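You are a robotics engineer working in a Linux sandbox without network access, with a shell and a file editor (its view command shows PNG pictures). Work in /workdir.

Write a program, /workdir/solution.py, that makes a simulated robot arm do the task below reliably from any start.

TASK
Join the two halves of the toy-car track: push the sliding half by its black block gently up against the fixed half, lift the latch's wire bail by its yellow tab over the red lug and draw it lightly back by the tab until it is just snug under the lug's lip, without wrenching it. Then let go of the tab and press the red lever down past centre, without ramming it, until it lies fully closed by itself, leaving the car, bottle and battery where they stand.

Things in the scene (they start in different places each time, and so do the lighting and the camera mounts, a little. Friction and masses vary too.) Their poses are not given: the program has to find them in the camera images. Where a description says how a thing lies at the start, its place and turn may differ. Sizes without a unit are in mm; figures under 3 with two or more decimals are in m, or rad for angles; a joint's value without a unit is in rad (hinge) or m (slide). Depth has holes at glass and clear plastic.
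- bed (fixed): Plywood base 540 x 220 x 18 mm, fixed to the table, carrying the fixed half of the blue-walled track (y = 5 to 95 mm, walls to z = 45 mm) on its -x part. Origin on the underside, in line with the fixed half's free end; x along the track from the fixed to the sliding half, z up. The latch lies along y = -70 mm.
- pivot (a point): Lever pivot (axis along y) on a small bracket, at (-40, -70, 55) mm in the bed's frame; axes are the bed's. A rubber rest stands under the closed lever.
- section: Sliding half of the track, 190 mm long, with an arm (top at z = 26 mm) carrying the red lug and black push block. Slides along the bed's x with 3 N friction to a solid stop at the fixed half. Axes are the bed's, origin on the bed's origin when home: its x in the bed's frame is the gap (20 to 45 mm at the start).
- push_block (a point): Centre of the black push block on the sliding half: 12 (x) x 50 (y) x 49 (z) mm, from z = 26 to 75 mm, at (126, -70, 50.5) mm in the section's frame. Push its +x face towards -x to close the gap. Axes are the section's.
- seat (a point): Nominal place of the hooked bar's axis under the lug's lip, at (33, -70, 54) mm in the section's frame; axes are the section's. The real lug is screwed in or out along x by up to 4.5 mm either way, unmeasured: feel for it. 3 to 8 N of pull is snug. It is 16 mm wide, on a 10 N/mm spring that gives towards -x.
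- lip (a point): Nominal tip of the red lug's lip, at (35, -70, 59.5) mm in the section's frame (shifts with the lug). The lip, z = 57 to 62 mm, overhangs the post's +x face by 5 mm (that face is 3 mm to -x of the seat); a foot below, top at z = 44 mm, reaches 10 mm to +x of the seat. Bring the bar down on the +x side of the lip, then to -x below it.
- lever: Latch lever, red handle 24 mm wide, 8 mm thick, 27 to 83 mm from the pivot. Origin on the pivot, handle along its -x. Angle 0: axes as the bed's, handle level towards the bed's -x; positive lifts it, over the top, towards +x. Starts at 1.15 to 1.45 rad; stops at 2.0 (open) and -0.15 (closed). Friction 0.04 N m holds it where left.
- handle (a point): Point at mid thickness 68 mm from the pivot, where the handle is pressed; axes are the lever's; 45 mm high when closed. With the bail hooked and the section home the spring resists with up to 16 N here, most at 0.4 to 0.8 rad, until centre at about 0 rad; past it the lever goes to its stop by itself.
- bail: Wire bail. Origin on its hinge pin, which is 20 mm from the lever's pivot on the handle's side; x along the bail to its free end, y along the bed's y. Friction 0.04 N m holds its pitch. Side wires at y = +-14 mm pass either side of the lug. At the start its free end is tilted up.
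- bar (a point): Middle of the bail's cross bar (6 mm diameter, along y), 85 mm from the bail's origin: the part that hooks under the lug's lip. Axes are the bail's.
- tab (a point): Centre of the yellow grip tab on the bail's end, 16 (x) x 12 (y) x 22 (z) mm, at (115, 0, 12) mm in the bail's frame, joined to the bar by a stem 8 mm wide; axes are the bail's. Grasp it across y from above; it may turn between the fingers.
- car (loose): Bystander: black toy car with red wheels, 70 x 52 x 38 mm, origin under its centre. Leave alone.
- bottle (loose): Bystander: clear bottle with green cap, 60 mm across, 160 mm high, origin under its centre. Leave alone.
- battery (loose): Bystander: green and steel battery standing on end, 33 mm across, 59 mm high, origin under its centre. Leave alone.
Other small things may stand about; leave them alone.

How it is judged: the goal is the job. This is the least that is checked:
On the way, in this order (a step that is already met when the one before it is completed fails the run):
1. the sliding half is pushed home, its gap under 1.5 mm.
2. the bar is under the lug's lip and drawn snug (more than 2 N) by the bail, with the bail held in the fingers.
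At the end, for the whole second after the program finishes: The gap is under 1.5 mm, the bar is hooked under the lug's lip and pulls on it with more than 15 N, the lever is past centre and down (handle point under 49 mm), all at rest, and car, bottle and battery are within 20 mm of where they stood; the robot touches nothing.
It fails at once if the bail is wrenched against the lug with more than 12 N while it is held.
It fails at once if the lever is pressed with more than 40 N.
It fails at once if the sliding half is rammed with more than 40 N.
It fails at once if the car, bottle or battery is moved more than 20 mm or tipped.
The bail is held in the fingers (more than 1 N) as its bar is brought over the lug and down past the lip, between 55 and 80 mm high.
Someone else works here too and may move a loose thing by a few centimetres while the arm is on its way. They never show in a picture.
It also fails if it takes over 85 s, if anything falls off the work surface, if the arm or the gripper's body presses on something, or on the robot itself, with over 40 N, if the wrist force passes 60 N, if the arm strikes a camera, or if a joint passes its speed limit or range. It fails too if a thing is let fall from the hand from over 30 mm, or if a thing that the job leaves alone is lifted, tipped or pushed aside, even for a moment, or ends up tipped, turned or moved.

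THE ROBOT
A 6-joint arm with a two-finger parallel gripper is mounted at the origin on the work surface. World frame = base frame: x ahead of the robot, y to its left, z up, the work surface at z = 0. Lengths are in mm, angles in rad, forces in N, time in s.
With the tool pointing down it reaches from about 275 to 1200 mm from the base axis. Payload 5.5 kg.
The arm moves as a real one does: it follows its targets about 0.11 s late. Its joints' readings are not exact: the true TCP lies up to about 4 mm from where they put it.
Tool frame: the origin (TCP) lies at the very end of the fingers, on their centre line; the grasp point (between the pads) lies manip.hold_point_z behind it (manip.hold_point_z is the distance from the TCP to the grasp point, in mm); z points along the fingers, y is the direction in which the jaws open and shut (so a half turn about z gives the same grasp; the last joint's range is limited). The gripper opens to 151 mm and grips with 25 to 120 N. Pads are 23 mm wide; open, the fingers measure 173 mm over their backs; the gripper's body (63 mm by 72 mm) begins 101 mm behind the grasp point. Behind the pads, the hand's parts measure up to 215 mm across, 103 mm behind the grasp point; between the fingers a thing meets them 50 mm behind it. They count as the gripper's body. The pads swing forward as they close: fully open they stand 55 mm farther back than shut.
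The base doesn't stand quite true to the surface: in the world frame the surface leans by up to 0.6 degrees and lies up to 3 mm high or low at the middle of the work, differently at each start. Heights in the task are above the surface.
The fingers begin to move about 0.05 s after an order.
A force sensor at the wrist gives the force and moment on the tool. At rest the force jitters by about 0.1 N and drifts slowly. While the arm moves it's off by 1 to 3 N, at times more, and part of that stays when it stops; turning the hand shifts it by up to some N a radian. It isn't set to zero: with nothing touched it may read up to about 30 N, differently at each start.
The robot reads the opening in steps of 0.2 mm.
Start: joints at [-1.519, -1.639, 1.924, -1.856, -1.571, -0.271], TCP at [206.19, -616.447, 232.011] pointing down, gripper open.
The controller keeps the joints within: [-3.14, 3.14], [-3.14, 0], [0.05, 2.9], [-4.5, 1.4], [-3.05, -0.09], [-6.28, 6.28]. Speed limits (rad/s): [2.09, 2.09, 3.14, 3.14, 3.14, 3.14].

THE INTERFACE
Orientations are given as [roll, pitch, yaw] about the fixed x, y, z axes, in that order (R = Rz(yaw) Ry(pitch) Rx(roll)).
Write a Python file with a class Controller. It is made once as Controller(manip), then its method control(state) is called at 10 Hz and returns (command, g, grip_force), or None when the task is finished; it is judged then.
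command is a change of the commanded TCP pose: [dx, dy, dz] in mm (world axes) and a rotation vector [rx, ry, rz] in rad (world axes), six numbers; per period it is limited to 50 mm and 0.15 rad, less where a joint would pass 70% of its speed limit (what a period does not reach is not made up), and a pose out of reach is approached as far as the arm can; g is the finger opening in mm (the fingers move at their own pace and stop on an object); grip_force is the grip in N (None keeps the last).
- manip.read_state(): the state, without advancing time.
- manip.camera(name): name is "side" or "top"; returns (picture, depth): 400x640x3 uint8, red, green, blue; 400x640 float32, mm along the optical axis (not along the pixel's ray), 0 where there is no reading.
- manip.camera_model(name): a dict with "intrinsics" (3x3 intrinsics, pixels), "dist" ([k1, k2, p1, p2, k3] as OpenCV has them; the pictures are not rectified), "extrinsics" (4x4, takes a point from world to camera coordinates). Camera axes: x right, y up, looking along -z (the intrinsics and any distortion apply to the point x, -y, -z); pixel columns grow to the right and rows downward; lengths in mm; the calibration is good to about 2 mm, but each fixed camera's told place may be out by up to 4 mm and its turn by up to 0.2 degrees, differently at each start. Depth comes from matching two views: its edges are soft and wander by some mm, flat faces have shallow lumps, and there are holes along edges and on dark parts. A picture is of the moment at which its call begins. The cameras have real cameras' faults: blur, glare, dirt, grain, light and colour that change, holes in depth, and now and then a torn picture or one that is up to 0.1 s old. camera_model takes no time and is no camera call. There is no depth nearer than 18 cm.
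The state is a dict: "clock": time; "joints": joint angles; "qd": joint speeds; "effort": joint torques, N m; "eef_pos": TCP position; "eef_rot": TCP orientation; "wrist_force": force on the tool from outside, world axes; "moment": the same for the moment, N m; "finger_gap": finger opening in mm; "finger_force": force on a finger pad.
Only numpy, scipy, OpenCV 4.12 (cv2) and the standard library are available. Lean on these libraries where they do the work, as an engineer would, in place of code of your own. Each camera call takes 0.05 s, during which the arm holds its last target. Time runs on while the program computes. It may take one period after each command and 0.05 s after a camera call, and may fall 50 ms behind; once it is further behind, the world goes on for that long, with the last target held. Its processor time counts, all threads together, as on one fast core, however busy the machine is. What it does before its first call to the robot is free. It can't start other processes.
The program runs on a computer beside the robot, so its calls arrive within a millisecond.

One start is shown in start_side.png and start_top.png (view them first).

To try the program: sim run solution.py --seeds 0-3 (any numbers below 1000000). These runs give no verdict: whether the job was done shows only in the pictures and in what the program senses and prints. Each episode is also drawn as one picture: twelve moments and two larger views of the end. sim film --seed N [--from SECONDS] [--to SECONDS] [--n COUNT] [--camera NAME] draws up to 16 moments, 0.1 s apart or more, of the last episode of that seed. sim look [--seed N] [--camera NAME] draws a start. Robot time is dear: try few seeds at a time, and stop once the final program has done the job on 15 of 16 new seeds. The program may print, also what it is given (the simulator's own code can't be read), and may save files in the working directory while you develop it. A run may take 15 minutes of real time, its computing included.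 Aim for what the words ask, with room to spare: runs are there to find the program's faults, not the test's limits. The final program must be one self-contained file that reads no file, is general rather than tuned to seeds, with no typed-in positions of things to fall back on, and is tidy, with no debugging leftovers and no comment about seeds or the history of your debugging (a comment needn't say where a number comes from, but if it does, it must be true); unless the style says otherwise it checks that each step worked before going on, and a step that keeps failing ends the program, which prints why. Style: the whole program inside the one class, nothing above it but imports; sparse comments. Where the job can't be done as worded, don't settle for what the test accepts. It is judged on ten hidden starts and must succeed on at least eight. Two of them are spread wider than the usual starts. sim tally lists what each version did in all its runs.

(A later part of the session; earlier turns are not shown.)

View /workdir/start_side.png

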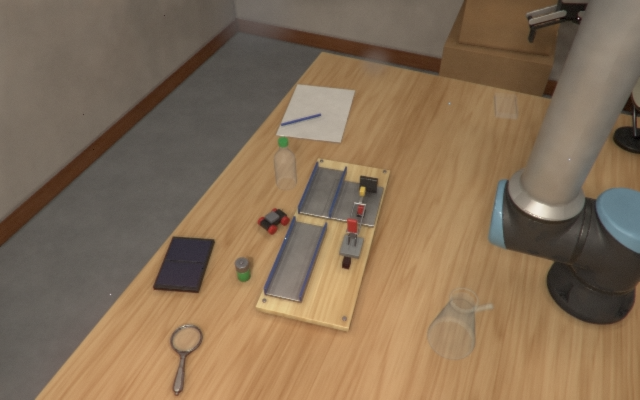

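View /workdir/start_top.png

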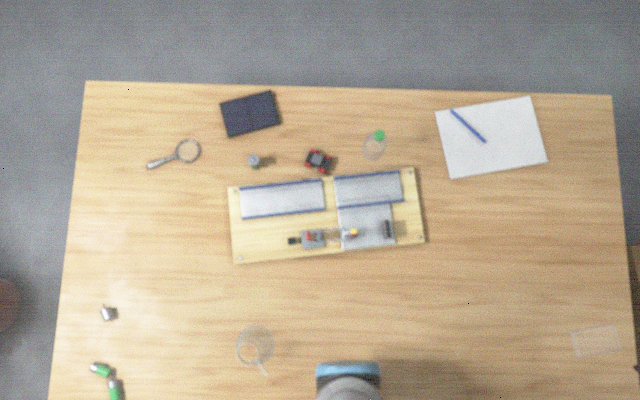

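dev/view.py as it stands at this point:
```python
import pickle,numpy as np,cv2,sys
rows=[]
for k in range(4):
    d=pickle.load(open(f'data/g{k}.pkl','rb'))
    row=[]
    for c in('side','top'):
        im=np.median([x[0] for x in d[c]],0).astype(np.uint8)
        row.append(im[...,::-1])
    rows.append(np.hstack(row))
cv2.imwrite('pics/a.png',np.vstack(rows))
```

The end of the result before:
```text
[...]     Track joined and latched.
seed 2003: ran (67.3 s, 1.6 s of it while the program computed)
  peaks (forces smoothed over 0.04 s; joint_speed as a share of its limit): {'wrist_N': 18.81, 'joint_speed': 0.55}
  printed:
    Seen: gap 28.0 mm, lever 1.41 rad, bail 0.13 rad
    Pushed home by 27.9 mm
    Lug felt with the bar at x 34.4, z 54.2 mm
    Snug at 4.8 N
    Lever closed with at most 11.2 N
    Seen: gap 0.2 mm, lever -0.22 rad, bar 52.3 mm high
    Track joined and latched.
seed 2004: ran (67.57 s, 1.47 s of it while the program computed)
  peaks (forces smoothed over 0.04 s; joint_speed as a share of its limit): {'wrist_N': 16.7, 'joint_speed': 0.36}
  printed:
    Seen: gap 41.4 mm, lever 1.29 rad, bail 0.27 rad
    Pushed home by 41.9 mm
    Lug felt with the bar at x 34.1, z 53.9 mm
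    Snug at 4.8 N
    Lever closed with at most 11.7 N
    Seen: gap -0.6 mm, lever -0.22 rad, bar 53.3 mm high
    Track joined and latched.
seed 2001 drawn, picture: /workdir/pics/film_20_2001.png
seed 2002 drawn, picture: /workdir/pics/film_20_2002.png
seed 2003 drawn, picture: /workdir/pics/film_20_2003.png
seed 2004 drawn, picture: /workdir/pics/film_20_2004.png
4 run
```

```bash
cd /workdir; sed -n 1,345p solution.py; cat > dev/ends.py <<'E'
import cv2,numpy as np,sys,glob
I=[]
for s in sys.argv[1:]:
    f=sorted(glob.glob(f'pics/film_*_{s}.png'))[-1];a=cv2.imread(f)[675:]
    I.append(cv2.putText(cv2.resize(a[130:390,790:1080],None,fx=1.65,fy=1.65,interpolation=cv2.INTER_CUBIC),s,(5,22),0,.7,(0,0,255),2))
cv2.imwrite('pics/a.png',np.vstack([np.hstack(I[i:i+4]) for i in range(0,len(I),4)]))
E
python3 dev/ends.py 2001 2002 2003 2004
```

View /workdir/pics/a.png

```text
from itertools import product

import cv2
import numpy as np
from scipy.optimize import least_squares
from scipy.spatial.transform import Rotation


class Controller:
    """Joins and latches the track: sight gives the layout, touch gives the last millimetres.

    Points are in the bed's frame (mm) unless noted. `lever` is the lever's angle and
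    `bail` the bail's pitch above level.
    """

    X, Y, Z = np.eye(3)
    LINE = -70.0
    PIVOT = np.array([-40.0, LINE, 55.0])
    CRANK, REACH = 20.0, 85.0
    TAB = np.array([115.0, 0.0, 12.0])
    CLOSED = -0.15
    BLOCK_X, BLOCK_FACE, BLOCK_TOP = 126.0, 132.0, 75.0
    SLOT = 50.5  # bar height midway between the lug's foot and lip
    HALF_PAD = 11.5
    GRIP = 25.0
    PERIOD = 0.1
    TRIES = 3
    LAST_LOOK = 67.0  # s; later than this, parking and looking could overrun the time allowed

    def __init__(self, manip):
        self.manip = manip
        self.opening = 151.0
        self.commands = self.job()

    def control(self, state):
        self.state = state
        return next(self.commands, None)

    # ---- The job: each step returns None, or what went wrong ----

    def job(self):
        self.resync()
        self.parking = self.position, self.rotation
        self.parked = True
        for step in (self.locate, self.feel_height, self.push_home, self.feel_line, self.grasp_tab,
                     self.hook_bail, self.draw_snug, self.let_go, self.close_lever, self.confirm):
            for attempt in range(self.TRIES):
                problem = yield from step(attempt > 0)
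                if problem is None:
                    break
                print(f"{step.__name__}: {problem}")
            else:
                print(f"Stopped: {step.__name__} failed {self.TRIES} times.")
                self.opening = max(self.opening, 30.0)
                yield from self.wait(5)
                yield from self.park()
                return
        print("Track joined and latched.")

    def locate(self, again):
        problem = yield from self.look()
        if problem:
            return problem
        if not (self.gap > 3 and self.lever > 0.5 and self.bar_at(self.lever, self.bail)[1] > 68):
            return "the latch does not look open"
        self.axes, self.origin = self.seen_frame
        print(f"Seen: gap {self.gap:.1f} mm, lever {self.lever:.2f} rad, bail {self.bail:.2f} rad")

    def feel_height(self, again):
        if again and (problem := (yield from self.locate(again))):
            return problem
        self.opening = 0.0
        x = self.BLOCK_X + self.gap
        yield from self.arrive(x)
        yield from self.move([x, self.LINE, self.BLOCK_TOP + 14])
        yield from self.tare()
        top = yield from self.feel(-self.Z, 26, 4, 3, pad=0.8)
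        yield from self.recoil(self.Z)
        if top is None:
            return "the push block is not under the fingers"
        self.correct(self.Z, top[2] - self.BLOCK_TOP)

    def push_home(self, again):
        if again:
            if problem := (yield from self.look()):
                return problem
            yield from self.arrive(self.BLOCK_X + self.gap)
        home = self.BLOCK_FACE + self.HALF_PAD
        behind = home + self.gap + 15
        yield from self.move([self.BLOCK_X + self.gap, self.LINE, self.BLOCK_TOP + 8])
        yield from self.move([behind, self.LINE, self.BLOCK_TOP + 8])
        yield from self.move([behind, self.LINE, 52])
        yield from self.tare()
        start = yield from self.feel(-self.X, 30, 10 if self.gap > 10 else 4, 4, pad=0.5)
        if start is None:
            return "the push block was not met"
        stop = yield from self.feel(-self.X, self.gap - 8, 12, 9)
        if stop is None:
            stop = yield from self.feel(-self.X, 25, 4, 9)
        yield from self.recoil(self.X)
        if stop is None:
            return "the stop was not met"
        travel = start[0] - stop[0]
        if travel < self.gap - 4:
            return f"the sliding half stuck after {travel:.1f} of {self.gap:.1f} mm"
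        self.correct(self.X, stop[0] - home)
        print(f"Pushed home by {travel:.1f} mm")
        yield from self.move([home + 6, self.LINE, 52])

    def feel_line(self, again):
        clear = self.BLOCK_TOP + 10
        yield from self.move([self.here()[0], self.LINE, clear])
        self.opening = 76.0
        yield from self.move([self.BLOCK_X, self.LINE, clear])
        yield from self.wait(2)
        yield from self.move([self.BLOCK_X, self.LINE, 48])
        found = yield from self.centre_on(50, 8)
        self.opening = 66.0
        yield from self.wait(3)
        if not found:
            return "the push block is not between the fingers"

    def grasp_tab(self, again):
        if again:
            if problem := (yield from self.look()):
                return problem
            yield from self.arrive(self.BLOCK_X)
        above = self.grasp_point(self.lever, self.bail, 46)
        yield from self.move([self.BLOCK_X, self.LINE, above[2]])
        self.opening = 30.0
        yield from self.move(above, -self.bail)
        yield from self.move(self.grasp_point(self.lever, self.bail), -self.bail, speed=60)
        self.opening = 17.0
        yield from self.centre_on(12, 4)
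        yield from self.wait(2)
        self.opening = 0.0
        self.bar = self.bar_at(self.lever, self.bail)
        self.height = self.SLOT
        yield from self.glide(self.bar, 0.6)
        if not self.holding():
            problem = f"the fingers closed to {self.state['finger_gap']:.1f} mm, not on the tab"
            yield from self.let_go(False)
            return problem

    def hook_bail(self, again):
        """Over the lug, down beyond its lip, back to its post, then up to feel the lip overhead."""
        if again:
            yield from self.glide([46.5, self.bar[1]], 1.5)
        else:
            yield from self.glide([49, 70], 2.2)
        yield from self.glide([46.5, self.height + 3], 1.6)
        if (yield from self.probe([0, -1], 3, 1.5, 1.8)) is not None:
            self.height = self.bar[1] + 3.5
        yield from self.glide([44, self.height], 0.8)
        yield from self.carry(self.bar)
        self.drag = yield from self.probe([-1, 0], 20, 3, 2)
        if not self.holding():
            return "the tab slipped from the fingers"
        if self.drag is None:
            self.height -= 4
            return "the bar did not meet the lug"
        met = self.bar[0]
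        yield from self.glide([met + 2.2, self.height], 0.6)
        yield from self.glide(self.bar, 0.3)
        if (yield from self.probe([0, 1], 7.5, 1.5, 1.5)) is None:
            # Stopped far out, the bar met the foot's end; otherwise the lip's tip.
            self.height += 3.5 if met > 42 else -3.5
            return "the lip is not above the bar"
        print(f"Lug felt with the bar at x {met:.1f}, z {self.bar[1]:.1f} mm")
        # A lip met almost at once may have been only its corner, so keep well below it.
        drop = 1.0 if self.bar[1] > self.height + 2.5 else 3.0
        yield from self.carry(self.bar - [0, 0.5])
        yield from self.glide(self.bar - [0, drop], 0.5)

    def draw_snug(self, again):
        """The pull on the lug is the force along x less the hinges' drag, measured on the way in."""
        if again:
            yield from self.glide(self.bar + [2.5, 0], 0.8)
        for _ in range(60):
            if self.force()[0] - self.drag > 4.5:
                break
            yield from self.carry(self.bar - [1.5 * self.PERIOD, 0])
        pulls = []
        for _ in range(6):
            yield from self.carry(self.bar)
            pulls.append(self.force()[0] - self.drag)
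        pull = np.mean(pulls[2:])
        if not (3 < pull < 8 and self.holding()):
            return f"the pull is {pull:.1f} N"
        print(f"Snug at {pull:.1f} N")

    def let_go(self, again):
        self.lever, self.bail = self.angles_for(self.bar)
        self.opening = 30.0
        yield from self.wait(5)
        if self.state["finger_gap"] < 25:
            return "the fingers did not open"
        yield from self.move(self.grasp_point(self.lever, self.bail, 46), -self.bail, speed=80)

    def close_lever(self, again):
        def fingertip(angle):
            return self.PIVOT + self.pitch(angle) @ [-72, 0, 4] + self.HALF_PAD * self.X

        self.opening = 0.0
        first = self.lever + 0.4
        yield from self.move([self.here()[0], self.LINE, fingertip(first)[2]])
        yield from self.move(fingertip(first))
        yield from self.tare()
        peak = 0.0
        for angle in np.r_[np.arange(first, 0.11, -0.033), np.arange(0.1, -0.055, -0.015)]:
            peak = max(peak, np.linalg.norm(self.force()))
            if peak > 30:
                yield from self.move(fingertip(angle + 0.15))
                return "the lever resists too much"
            yield from self.send(self.to_world(fingertip(angle)), self.rotation)
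        yield from self.wait(3)
        # Past centre the lever has run ahead; a light touch tells where it lies.
        touch = yield from self.feel(-self.Z, 10, 3, 3)
        yield from self.recoil(self.Z)
        if touch is None:
            return "the lever is not under the fingers"
        edge = self.pitch(-self.CLOSED) @ (touch + self.HALF_PAD * self.X - self.PIVOT)
        if edge[2] > 4 + 1.5:
            return f"the lever stands {edge[2] - 4:.1f} mm above closed"
        print(f"Lever closed with at most {peak:.1f} N")

    def confirm(self, again):
        if not again and self.state["clock"] > self.LAST_LOOK:
            print("No time is left for a last look.")
            yield from self.move(self.here() + 60 * self.Z)
            return None
        if problem := (yield from self.look()):
            return problem
        bar = self.bar_at(self.lever, self.bail)
        summary = f"gap {self.gap:.1f} mm, lever {self.lever:.2f} rad, bar {bar[1]:.1f} mm high"
        if self.gap > 2.5 or self.lever > -0.05 or bar[1] > 64:
            return f"it does not look latched: {summary}"
        print(f"Seen: {summary}")

    # ---- Latch geometry ----

    @staticmethod
    def pitch(angle):
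        c, s = np.cos(angle), np.sin(angle)
        return np.array([[c, 0, s], [0, 1, 0], [-s, 0, c]])

    def on_bail(self, point, lever, bail):
        return self.PIVOT + self.pitch(lever) @ [-self.CRANK, 0, 0] + self.pitch(-bail) @ point

    def bar_at(self, lever, bail):
        return self.on_bail(self.REACH * self.X, lever, bail)[[0, 2]]

    def grasp_point(self, lever, bail, lift=0.0):
        return self.on_bail(self.TAB + (lift - 13) * self.Z, lever, bail)

    def angles_for(self, bar):
        dx, dz = bar - self.PIVOT[[0, 2]]
        span = np.hypot(dx, dz)
        cosine = (span ** 2 + self.CRANK ** 2 - self.REACH ** 2) / (2 * self.CRANK * span)
        lever = np.pi - np.arctan2(dz, dx) - np.arccos(np.clip(cosine, -1, 1))
        return lever, np.arctan2(dz - self.CRANK * np.sin(lever), dx + self.CRANK * np.cos(lever))

    # ---- Motion and touch ----

    def to_world(self, point):
        return self.origin + self.axes @ point

    def here(self):
        return (self.state["eef_pos"] - self.origin) @ self.axes

    def force(self):
        return (self.state["wrist_force"] - self.zero) @ self.axes

    def hand(self, tilt):
        return self.axes @ self.pitch(tilt) @ np.diag([1.0, -1.0, -1.0])

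    def holding(self):
        return 9 < self.state["finger_gap"] < 14 and self.state["finger_force"] > 10

    def correct(self, axis, error):
        self.origin = self.to_world(axis * error)

    def resync(self):
        self.position = np.array(self.state["eef_pos"], float)
        self.rotation = Rotation.from_euler("xyz", self.state["eef_rot"]).as_matrix()

    def ease(self, seconds):
        return (1 - np.cos(np.linspace(0, np.pi, round(seconds / self.PERIOD) + 1)[1:])) / 2

    def send(self, position, rotation):
        turn = Rotation.from_matrix(rotation @ self.rotation.T).as_rotvec()
        command = np.r_[position - self.position, turn]
        self.position, self.rotation = position, rotation
        yield command, self.opening, self.GRIP

    def wait(self, periods):
        for _ in range(periods):
            yield from self.send(self.position, self.rotation)

    def travel(self, position, rotation, speed):
        start, facing = self.position, self.rotation
        turn = Rotation.from_matrix(rotation @ facing.T).as_rotvec()
        for s in self.ease(0.4 + max(np.linalg.norm(position - start) / speed, np.linalg.norm(turn) / 0.6)):
            yield from self.send(start + s * (position - start), Rotation.from_rotvec(s * turn).as_matrix() @ facing)

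    def move(self, point, tilt=0.0, speed=150):
        yield from self.travel(self.to_world(point), self.hand(tilt), speed)

    def arrive(self, x):
        """Come in over the latch's line at the parking height, above everything on the table."""
        self.parked = False
        yield from self.move([x, self.LINE, self.parking[0][2]], speed=250)
        yield from self.wait(4)
        self.resync()

    def park(self):
        if not self.parked:
            yield from self.travel(np.r_[self.position[:2], self.parking[0][2]], self.rotation, 150)
            yield from self.travel(*self.parking, 250)
            yield from self.wait(4)
            self.resync()
            self.parked = True

    def tare(self):
        readings = []
        for _ in range(6):
            yield from self.wait(1)
            readings.append(self.state["wrist_force"])
        self.zero = np.mean(readings[3:], axis=0)

    def feel(self, direction, distance, speed, limit, pad=np.inf):
        """Advance until resisted, at the wrist or on the pads; return where, or None."""
        for _ in range(int(distance / speed / self.PERIOD)):
            yield from self.send(self.position + self.axes @ direction * speed * self.PERIOD, self.rotation)
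            if -self.force() @ direction > limit or self.state["finger_force"] > pad:
                return self.here()

    def recoil(self, direction):
        yield from self.send(self.to_world(self.here() + direction), self.rotation)

    def centre_on(self, width, speed):
        """Close slowly; the pad that touches first tells how far off centre the hand is."""
        yield from self.tare()
        while self.opening > width - 1:
            self.opening -= speed * self.PERIOD
```

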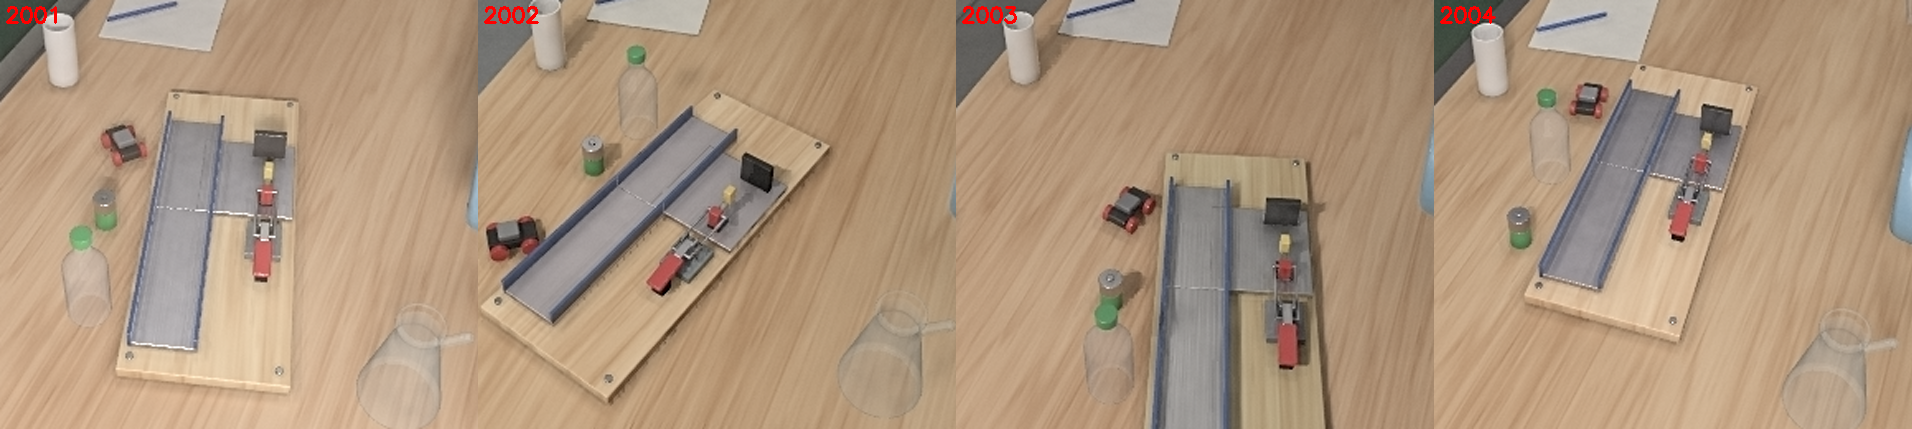

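```bash
cd /workdir; python3 - <<'E'
import pickle,glob,numpy as np
from solution import Controller as C
for f in sorted(glob.glob('data/l*.pkl')):
    try:d=pickle.load(open(f,'rb'))
    except Exception: continue
    L=d['log'];i=max(k for k,s in enumerate(L) if s['tag']=='close_lever');s=L[i]
    p=(s['eef_pos']-d['origin'])@d['axes'];e=C.pitch(.15)@(p+[11.5,0,0]-C.PIVOT)
    pk=max(np.linalg.norm(x['wrist_force']-L[i-8]['wrist_force']) for x in L[i-3:i+4])
    print(f,'%.2f'%(e[2]-4),'t %.1f'%s['clock'],'touch %.1f'%pk, np.round(d['origin']))
E
```

```text
data/l0194.pkl 0.25 t 72.6 touch 4.4 [ 509. -137.   -3.]
data/l5747.pkl -0.58 t 60.6 touch 6.3 [616. -39.  -2.]
data/l7177.pkl -0.36 t 61.0 touch 2.8 [537.  86.  -3.]
data/l7813.pkl -0.04 t 58.3 touch 4.9 [531.  84.   2.]
data/l8152.pkl 0.53 t 64.1 touch 3.3 [491.  89.  -5.]
data/l8488.pkl -0.83 t 59.3 touch 6.9 [582. -48.  -3.]
data/l9146.pkl -0.03 t 58.2 touch 3.6 [531. 144.  -1.]
data/l9412.pkl -0.60 t 63.9 touch 4.1 [681. 162.  -1.]
data/l9501.pkl -0.28 t 60.3 touch 5.7 [632.  89.   2.]
data/l9535.pkl -0.59 t 73.6 touch 5.2 [ 658. -119.   -1.]
```

```bash
cd /workdir; sim run solution.py --seeds 2005-2008 | grep -v drawn; sim run solution.py --seeds 2009-2012 | grep -v drawn
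```

```text
seed 2005: ran (68.69 s, 1.39 s of it while the program computed)
  peaks (forces smoothed over 0.04 s; joint_speed as a share of its limit): {'wrist_N': 14.56, 'joint_speed': 0.35}
  printed:
    Seen: gap 39.8 mm, lever 1.22 rad, bail 0.34 rad
    Pushed home by 40.1 mm
    Lug felt with the bar at x 27.2, z 55.0 mm
    Snug at 4.8 N
    Lever closed with at most 4.3 N
    Seen: gap -0.9 mm, lever -0.30 rad, bar 56.2 mm high
    Track joined and latched.
seed 2006: ran (68.07 s, 1.47 s of it while the program computed)
  peaks (forces smoothed over 0.04 s; joint_speed as a share of its limit): {'wrist_N': 14.84, 'joint_speed': 0.36}
  printed:
    Seen: gap 35.6 mm, lever 1.19 rad, bail 0.41 rad
    Pushed home by 35.4 mm
    Lug felt with the bar at x 30.5, z 55.7 mm
    Snug at 4.4 N
    Lever closed with at most 5.9 N
    Seen: gap -0.3 mm, lever -0.22 rad, bar 54.8 mm high
    Track joined and latched.
seed 2007: ran (66.8 s, 1.5 s of it while the program computed)
  peaks (forces smoothed over 0.04 s; joint_speed as a share of its limit): {'wrist_N': 14.58, 'joint_speed': 0.4}
  printed:
    Seen: gap 29.8 mm, lever 1.19 rad, bail 0.39 rad
    Pushed home by 29.3 mm
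    Lug felt with the bar at x 31.7, z 52.7 mm
    Snug at 5.2 N
    Lever closed with at most 8.9 N
    Seen: gap 0.4 mm, lever -0.24 rad, bar 54.4 mm high
    Track joined and latched.
seed 2008: ran (67.37 s, 1.77 s of it while the program computed)
  peaks (forces smoothed over 0.04 s; joint_speed as a share of its limit): {'wrist_N': 11.22, 'joint_speed': 0.37}
  printed:
    Seen: gap 30.2 mm, lever 1.38 rad, bail 0.22 rad
    Pushed home by 30.1 mm
    Lug felt with the bar at x 27.2, z 54.8 mm
    Snug at 5.1 N
    Lever closed with at most 3.1 N
    Seen: gap -0.2 mm, lever -0.22 rad, bar 53.6 mm high
    Track joined and latched.
4 run
seed 2009: ran (67.48 s, 1.48 s of it while the program computed)
  peaks (forces smoothed over 0.04 s; joint_speed as a share of its limit): {'wrist_N': 11.6, 'joint_speed': 0.42}
  printed:
    Seen: gap 26.2 mm, lever 1.26 rad, bail 0.33 rad
    Pushed home by 26.4 mm
    Lug felt with the bar at x 32.0, z 53.8 mm
    Snug at 4.6 N
    Lever closed with at most 8.7 N
    Seen: gap -0.1 mm, lever -0.26 rad, bar 54.0 mm high
    Track joined and latched.
seed 2010: ran (66.78 s, 1.57 s of it while the program computed)
  peaks (forces smoothed over 0.04 s; joint_speed as a share of its limit): {'wrist_N': 15.57, 'joint_speed': 0.38}
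  printed:
    Seen: gap 30.2 mm, lever 1.21 rad, bail 0.42 rad
    Pushed home by 28.9 mm
    Lug felt with the bar at x 32.0, z 54.5 mm
    Snug at 4.8 N
    Lever closed with at most 7.5 N
    Seen: gap 0.3 mm, lever -0.21 rad, bar 54.8 mm high
    Track joined and latched.
seed 2011: ran (65.68 s, 1.58 s of it while the program computed)
  peaks (forces smoothed over 0.04 s; joint_speed as a share of its limit): {'wrist_N': 12.85, 'joint_speed': 0.41}
  printed:
    Seen: gap 42.0 mm, lever 1.19 rad, bail 0.39 rad
    Pushed home by 41.1 mm
    Lug felt with the bar at x 27.5, z 53.5 mm
    Snug at 4.6 N
    Lever closed with at most 4.1 N
    Seen: gap 0.0 mm, lever -0.19 rad, bar 55.2 mm high
    Track joined and latched.
seed 2012: ran (66.03 s, 1.52 s of it while the program computed)
  peaks (forces smoothed over 0.04 s; joint_speed as a share of its limit): {'wrist_N': 12.07, 'joint_speed': 0.39}
  printed:
    Seen: gap 24.8 mm, lever 1.33 rad, bail 0.23 rad
    Pushed home by 24.2 mm
    Lug felt with the bar at x 28.7, z 53.0 mm
    Snug at 4.6 N
    Lever closed with at most 5.0 N
    Seen: gap -0.2 mm, lever -0.23 rad, bar 54.2 mm high
    Track joined and latched.
4 run
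```

```bash
cd /workdir; sim run solution.py --seeds 2013-2016 | grep -v drawn; sim tally; python3 dev/ends.py $(seq 2005 2016)
```

View /workdir/pics/a.png

```text
seed 2013: ran (67.25 s, 1.25 s of it while the program computed)
  peaks (forces smoothed over 0.04 s; joint_speed as a share of its limit): {'wrist_N': 17.75, 'joint_speed': 0.36}
  printed:
    Seen: gap 25.9 mm, lever 1.14 rad, bail 0.47 rad
    Pushed home by 25.2 mm
    Lug felt with the bar at x 33.5, z 56.2 mm
    Snug at 4.7 N
    Lever closed with at most 10.8 N
    Seen: gap -0.1 mm, lever -0.26 rad, bar 55.4 mm high
    Track joined and latched.
seed 2014: ran (67.26 s, 1.26 s of it while the program computed)
  peaks (forces smoothed over 0.04 s; joint_speed as a share of its limit): {'wrist_N': 13.56, 'joint_speed': 0.42}
  printed:
    Seen: gap 39.7 mm, lever 1.27 rad, bail 0.24 rad
    Pushed home by 39.6 mm
    Lug felt with the bar at x 28.7, z 52.3 mm
    Snug at 5.2 N
    Lever closed with at most 5.2 N
    Seen: gap 0.2 mm, lever -0.24 rad, bar 53.9 mm high
    Track joined and latched.
seed 2015: ran (64.71 s, 1.31 s of it while the program computed)
  peaks (forces smoothed over 0.04 s; joint_speed as a share of its limit): {'wrist_N': 16.76, 'joint_speed': 0.32}
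  printed:
    Seen: gap 31.5 mm, lever 1.28 rad, bail 0.26 rad
    Pushed home by 32.0 mm
    Lug felt with the bar at x 29.3, z 53.0 mm
    Snug at 4.9 N
    Lever closed with at most 7.3 N
    Seen: gap -1.5 mm, lever -0.29 rad, bar 56.5 mm high
    Track joined and latched.
seed 2016: ran (65.33 s, 1.33 s of it while the program computed)
  peaks (forces smoothed over 0.04 s; joint_speed as a share of its limit): {'wrist_N': 14.37, 'joint_speed': 0.37}
  printed:
    Seen: gap 28.6 mm, lever 1.14 rad, bail 0.48 rad
    Pushed home by 28.6 mm
    Lug felt with the bar at x 29.3, z 53.3 mm
    Snug at 4.6 N
    Lever closed with at most 6.4 N
    Seen: gap 0.1 mm, lever -0.22 rad, bar 56.3 mm high
    Track joined and latched.
4 run
version 1, dev/grab.py: 4 runs, on seeds 0-3; peak wrist force 0 N, highest fall 0 mm, largest shift of a thing to be left alone 0 mm
version 2, dev/e1.py: 1 runs, on seeds 0; peak wrist force 19 N, highest fall 0 mm, largest shift of a thing to be left alone 0 mm
version 3, dev/e2.py: 1 runs, on seeds 0; peak wrist force 19 N, highest fall 0 mm, largest shift of a thing to be left alone 0 mm
version 4, dev/logged.py: 3 runs, on seeds 1-3; peak wrist force 15 N, highest fall 0 mm, largest shift of a thing to be left alone 0 mm
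version 5, dev/logged.py: 4 runs, on seeds 103,111-112,116; peak wrist force 17 N, highest fall 0 mm, largest shift of a thing to be left alone 0 mm
version 6, dev/inj_high.py: 1 runs, on seeds 115; peak wrist force 15 N, highest fall 0 mm, largest shift of a thing to be left alone 0 mm
version 7, dev/inj_low.py: 1 runs, on seeds 106; peak wrist force 15 N, highest fall 0 mm, largest shift of a thing to be left alone 0 mm
version 8, dev/inj_grasp.py: 1 runs, on seeds 117; peak wrist force 13 N, highest fall 0 mm, largest shift of a thing to be left alone 0 mm
version 9, solution.py as it stands: 16 runs, on seeds 2001-2016; peak wrist force 19 N, highest fall 0 mm, largest shift of a thing to be left alone 0 mm
```

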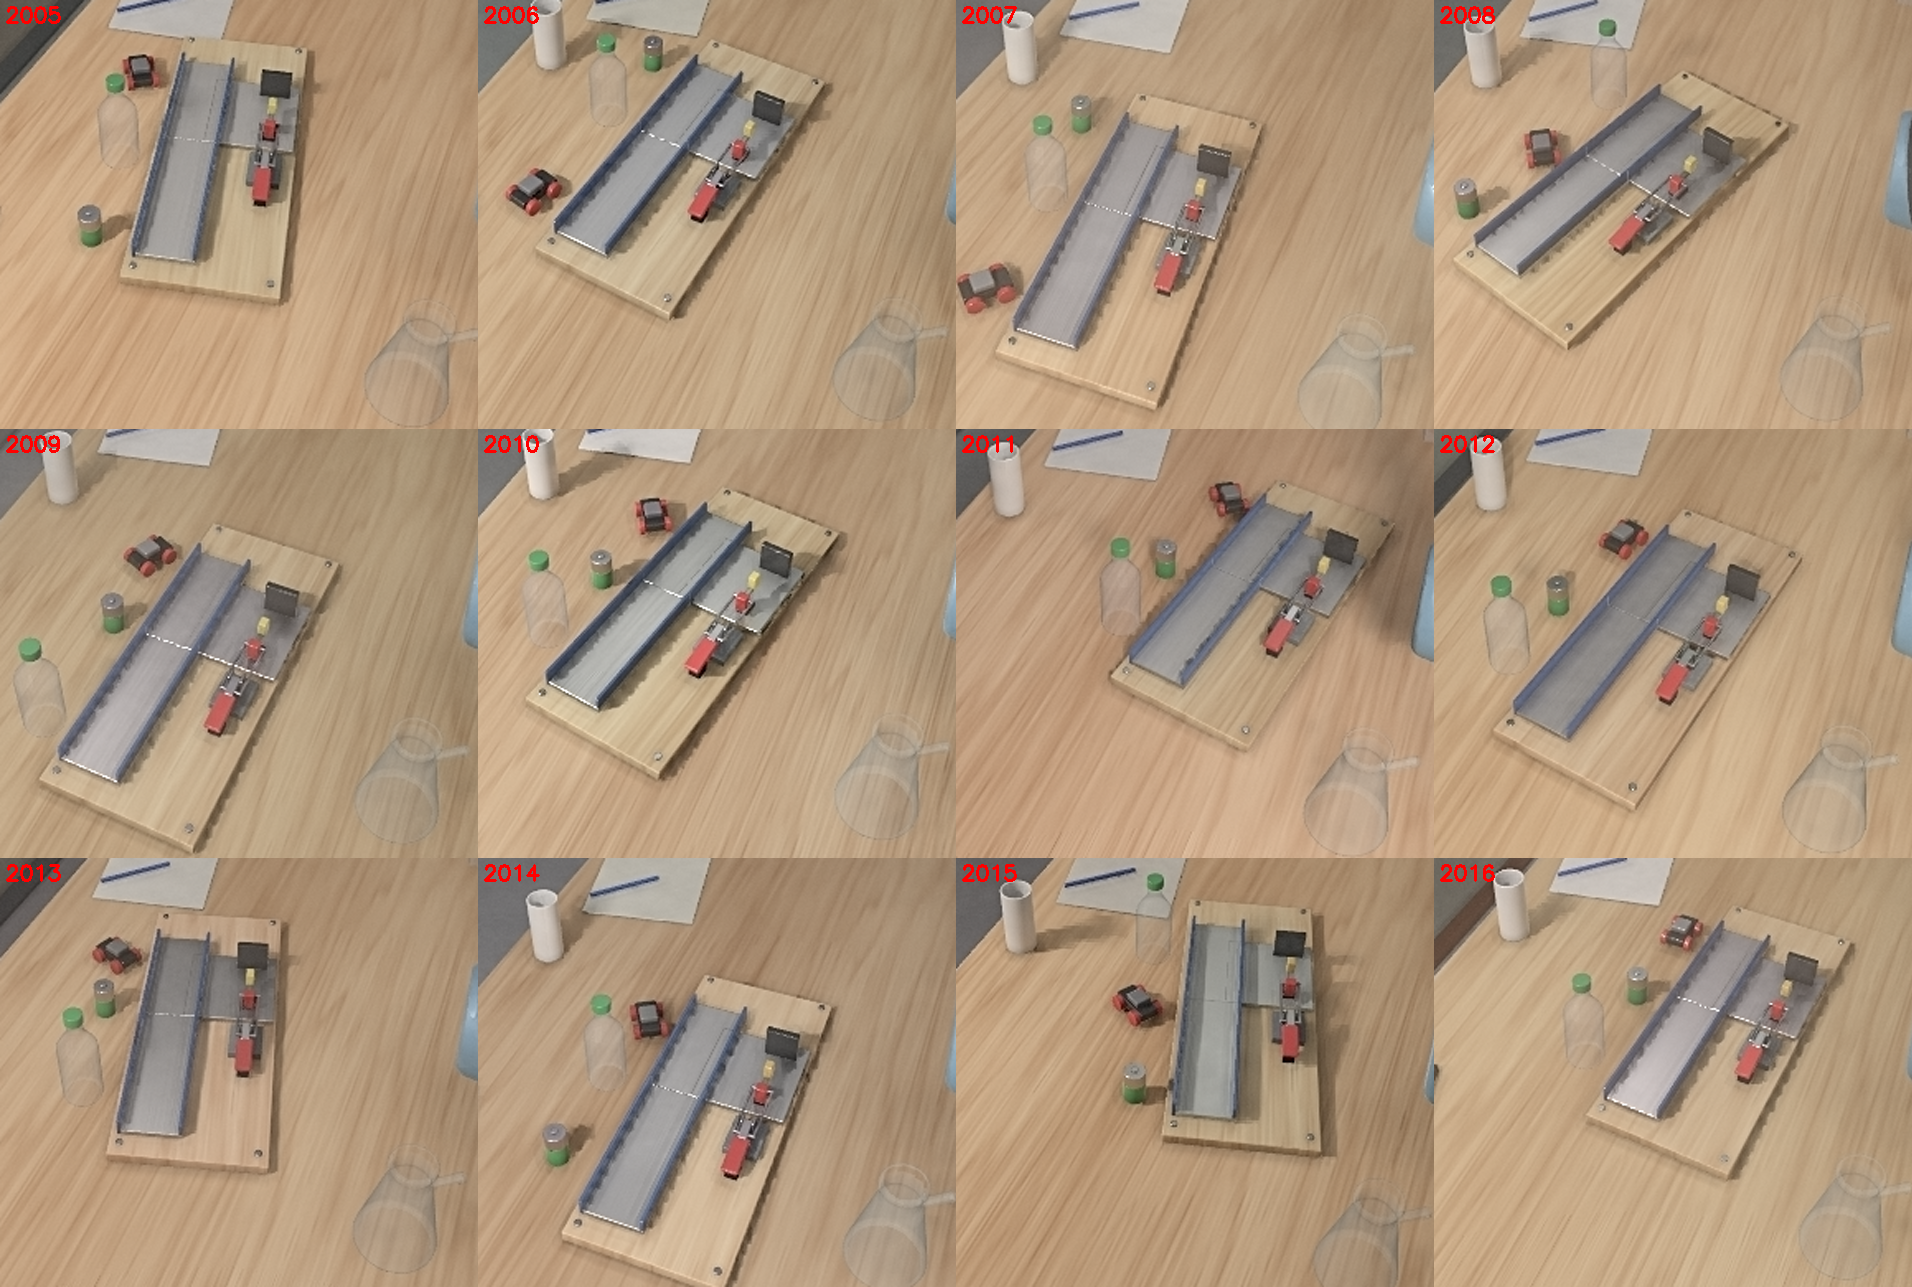

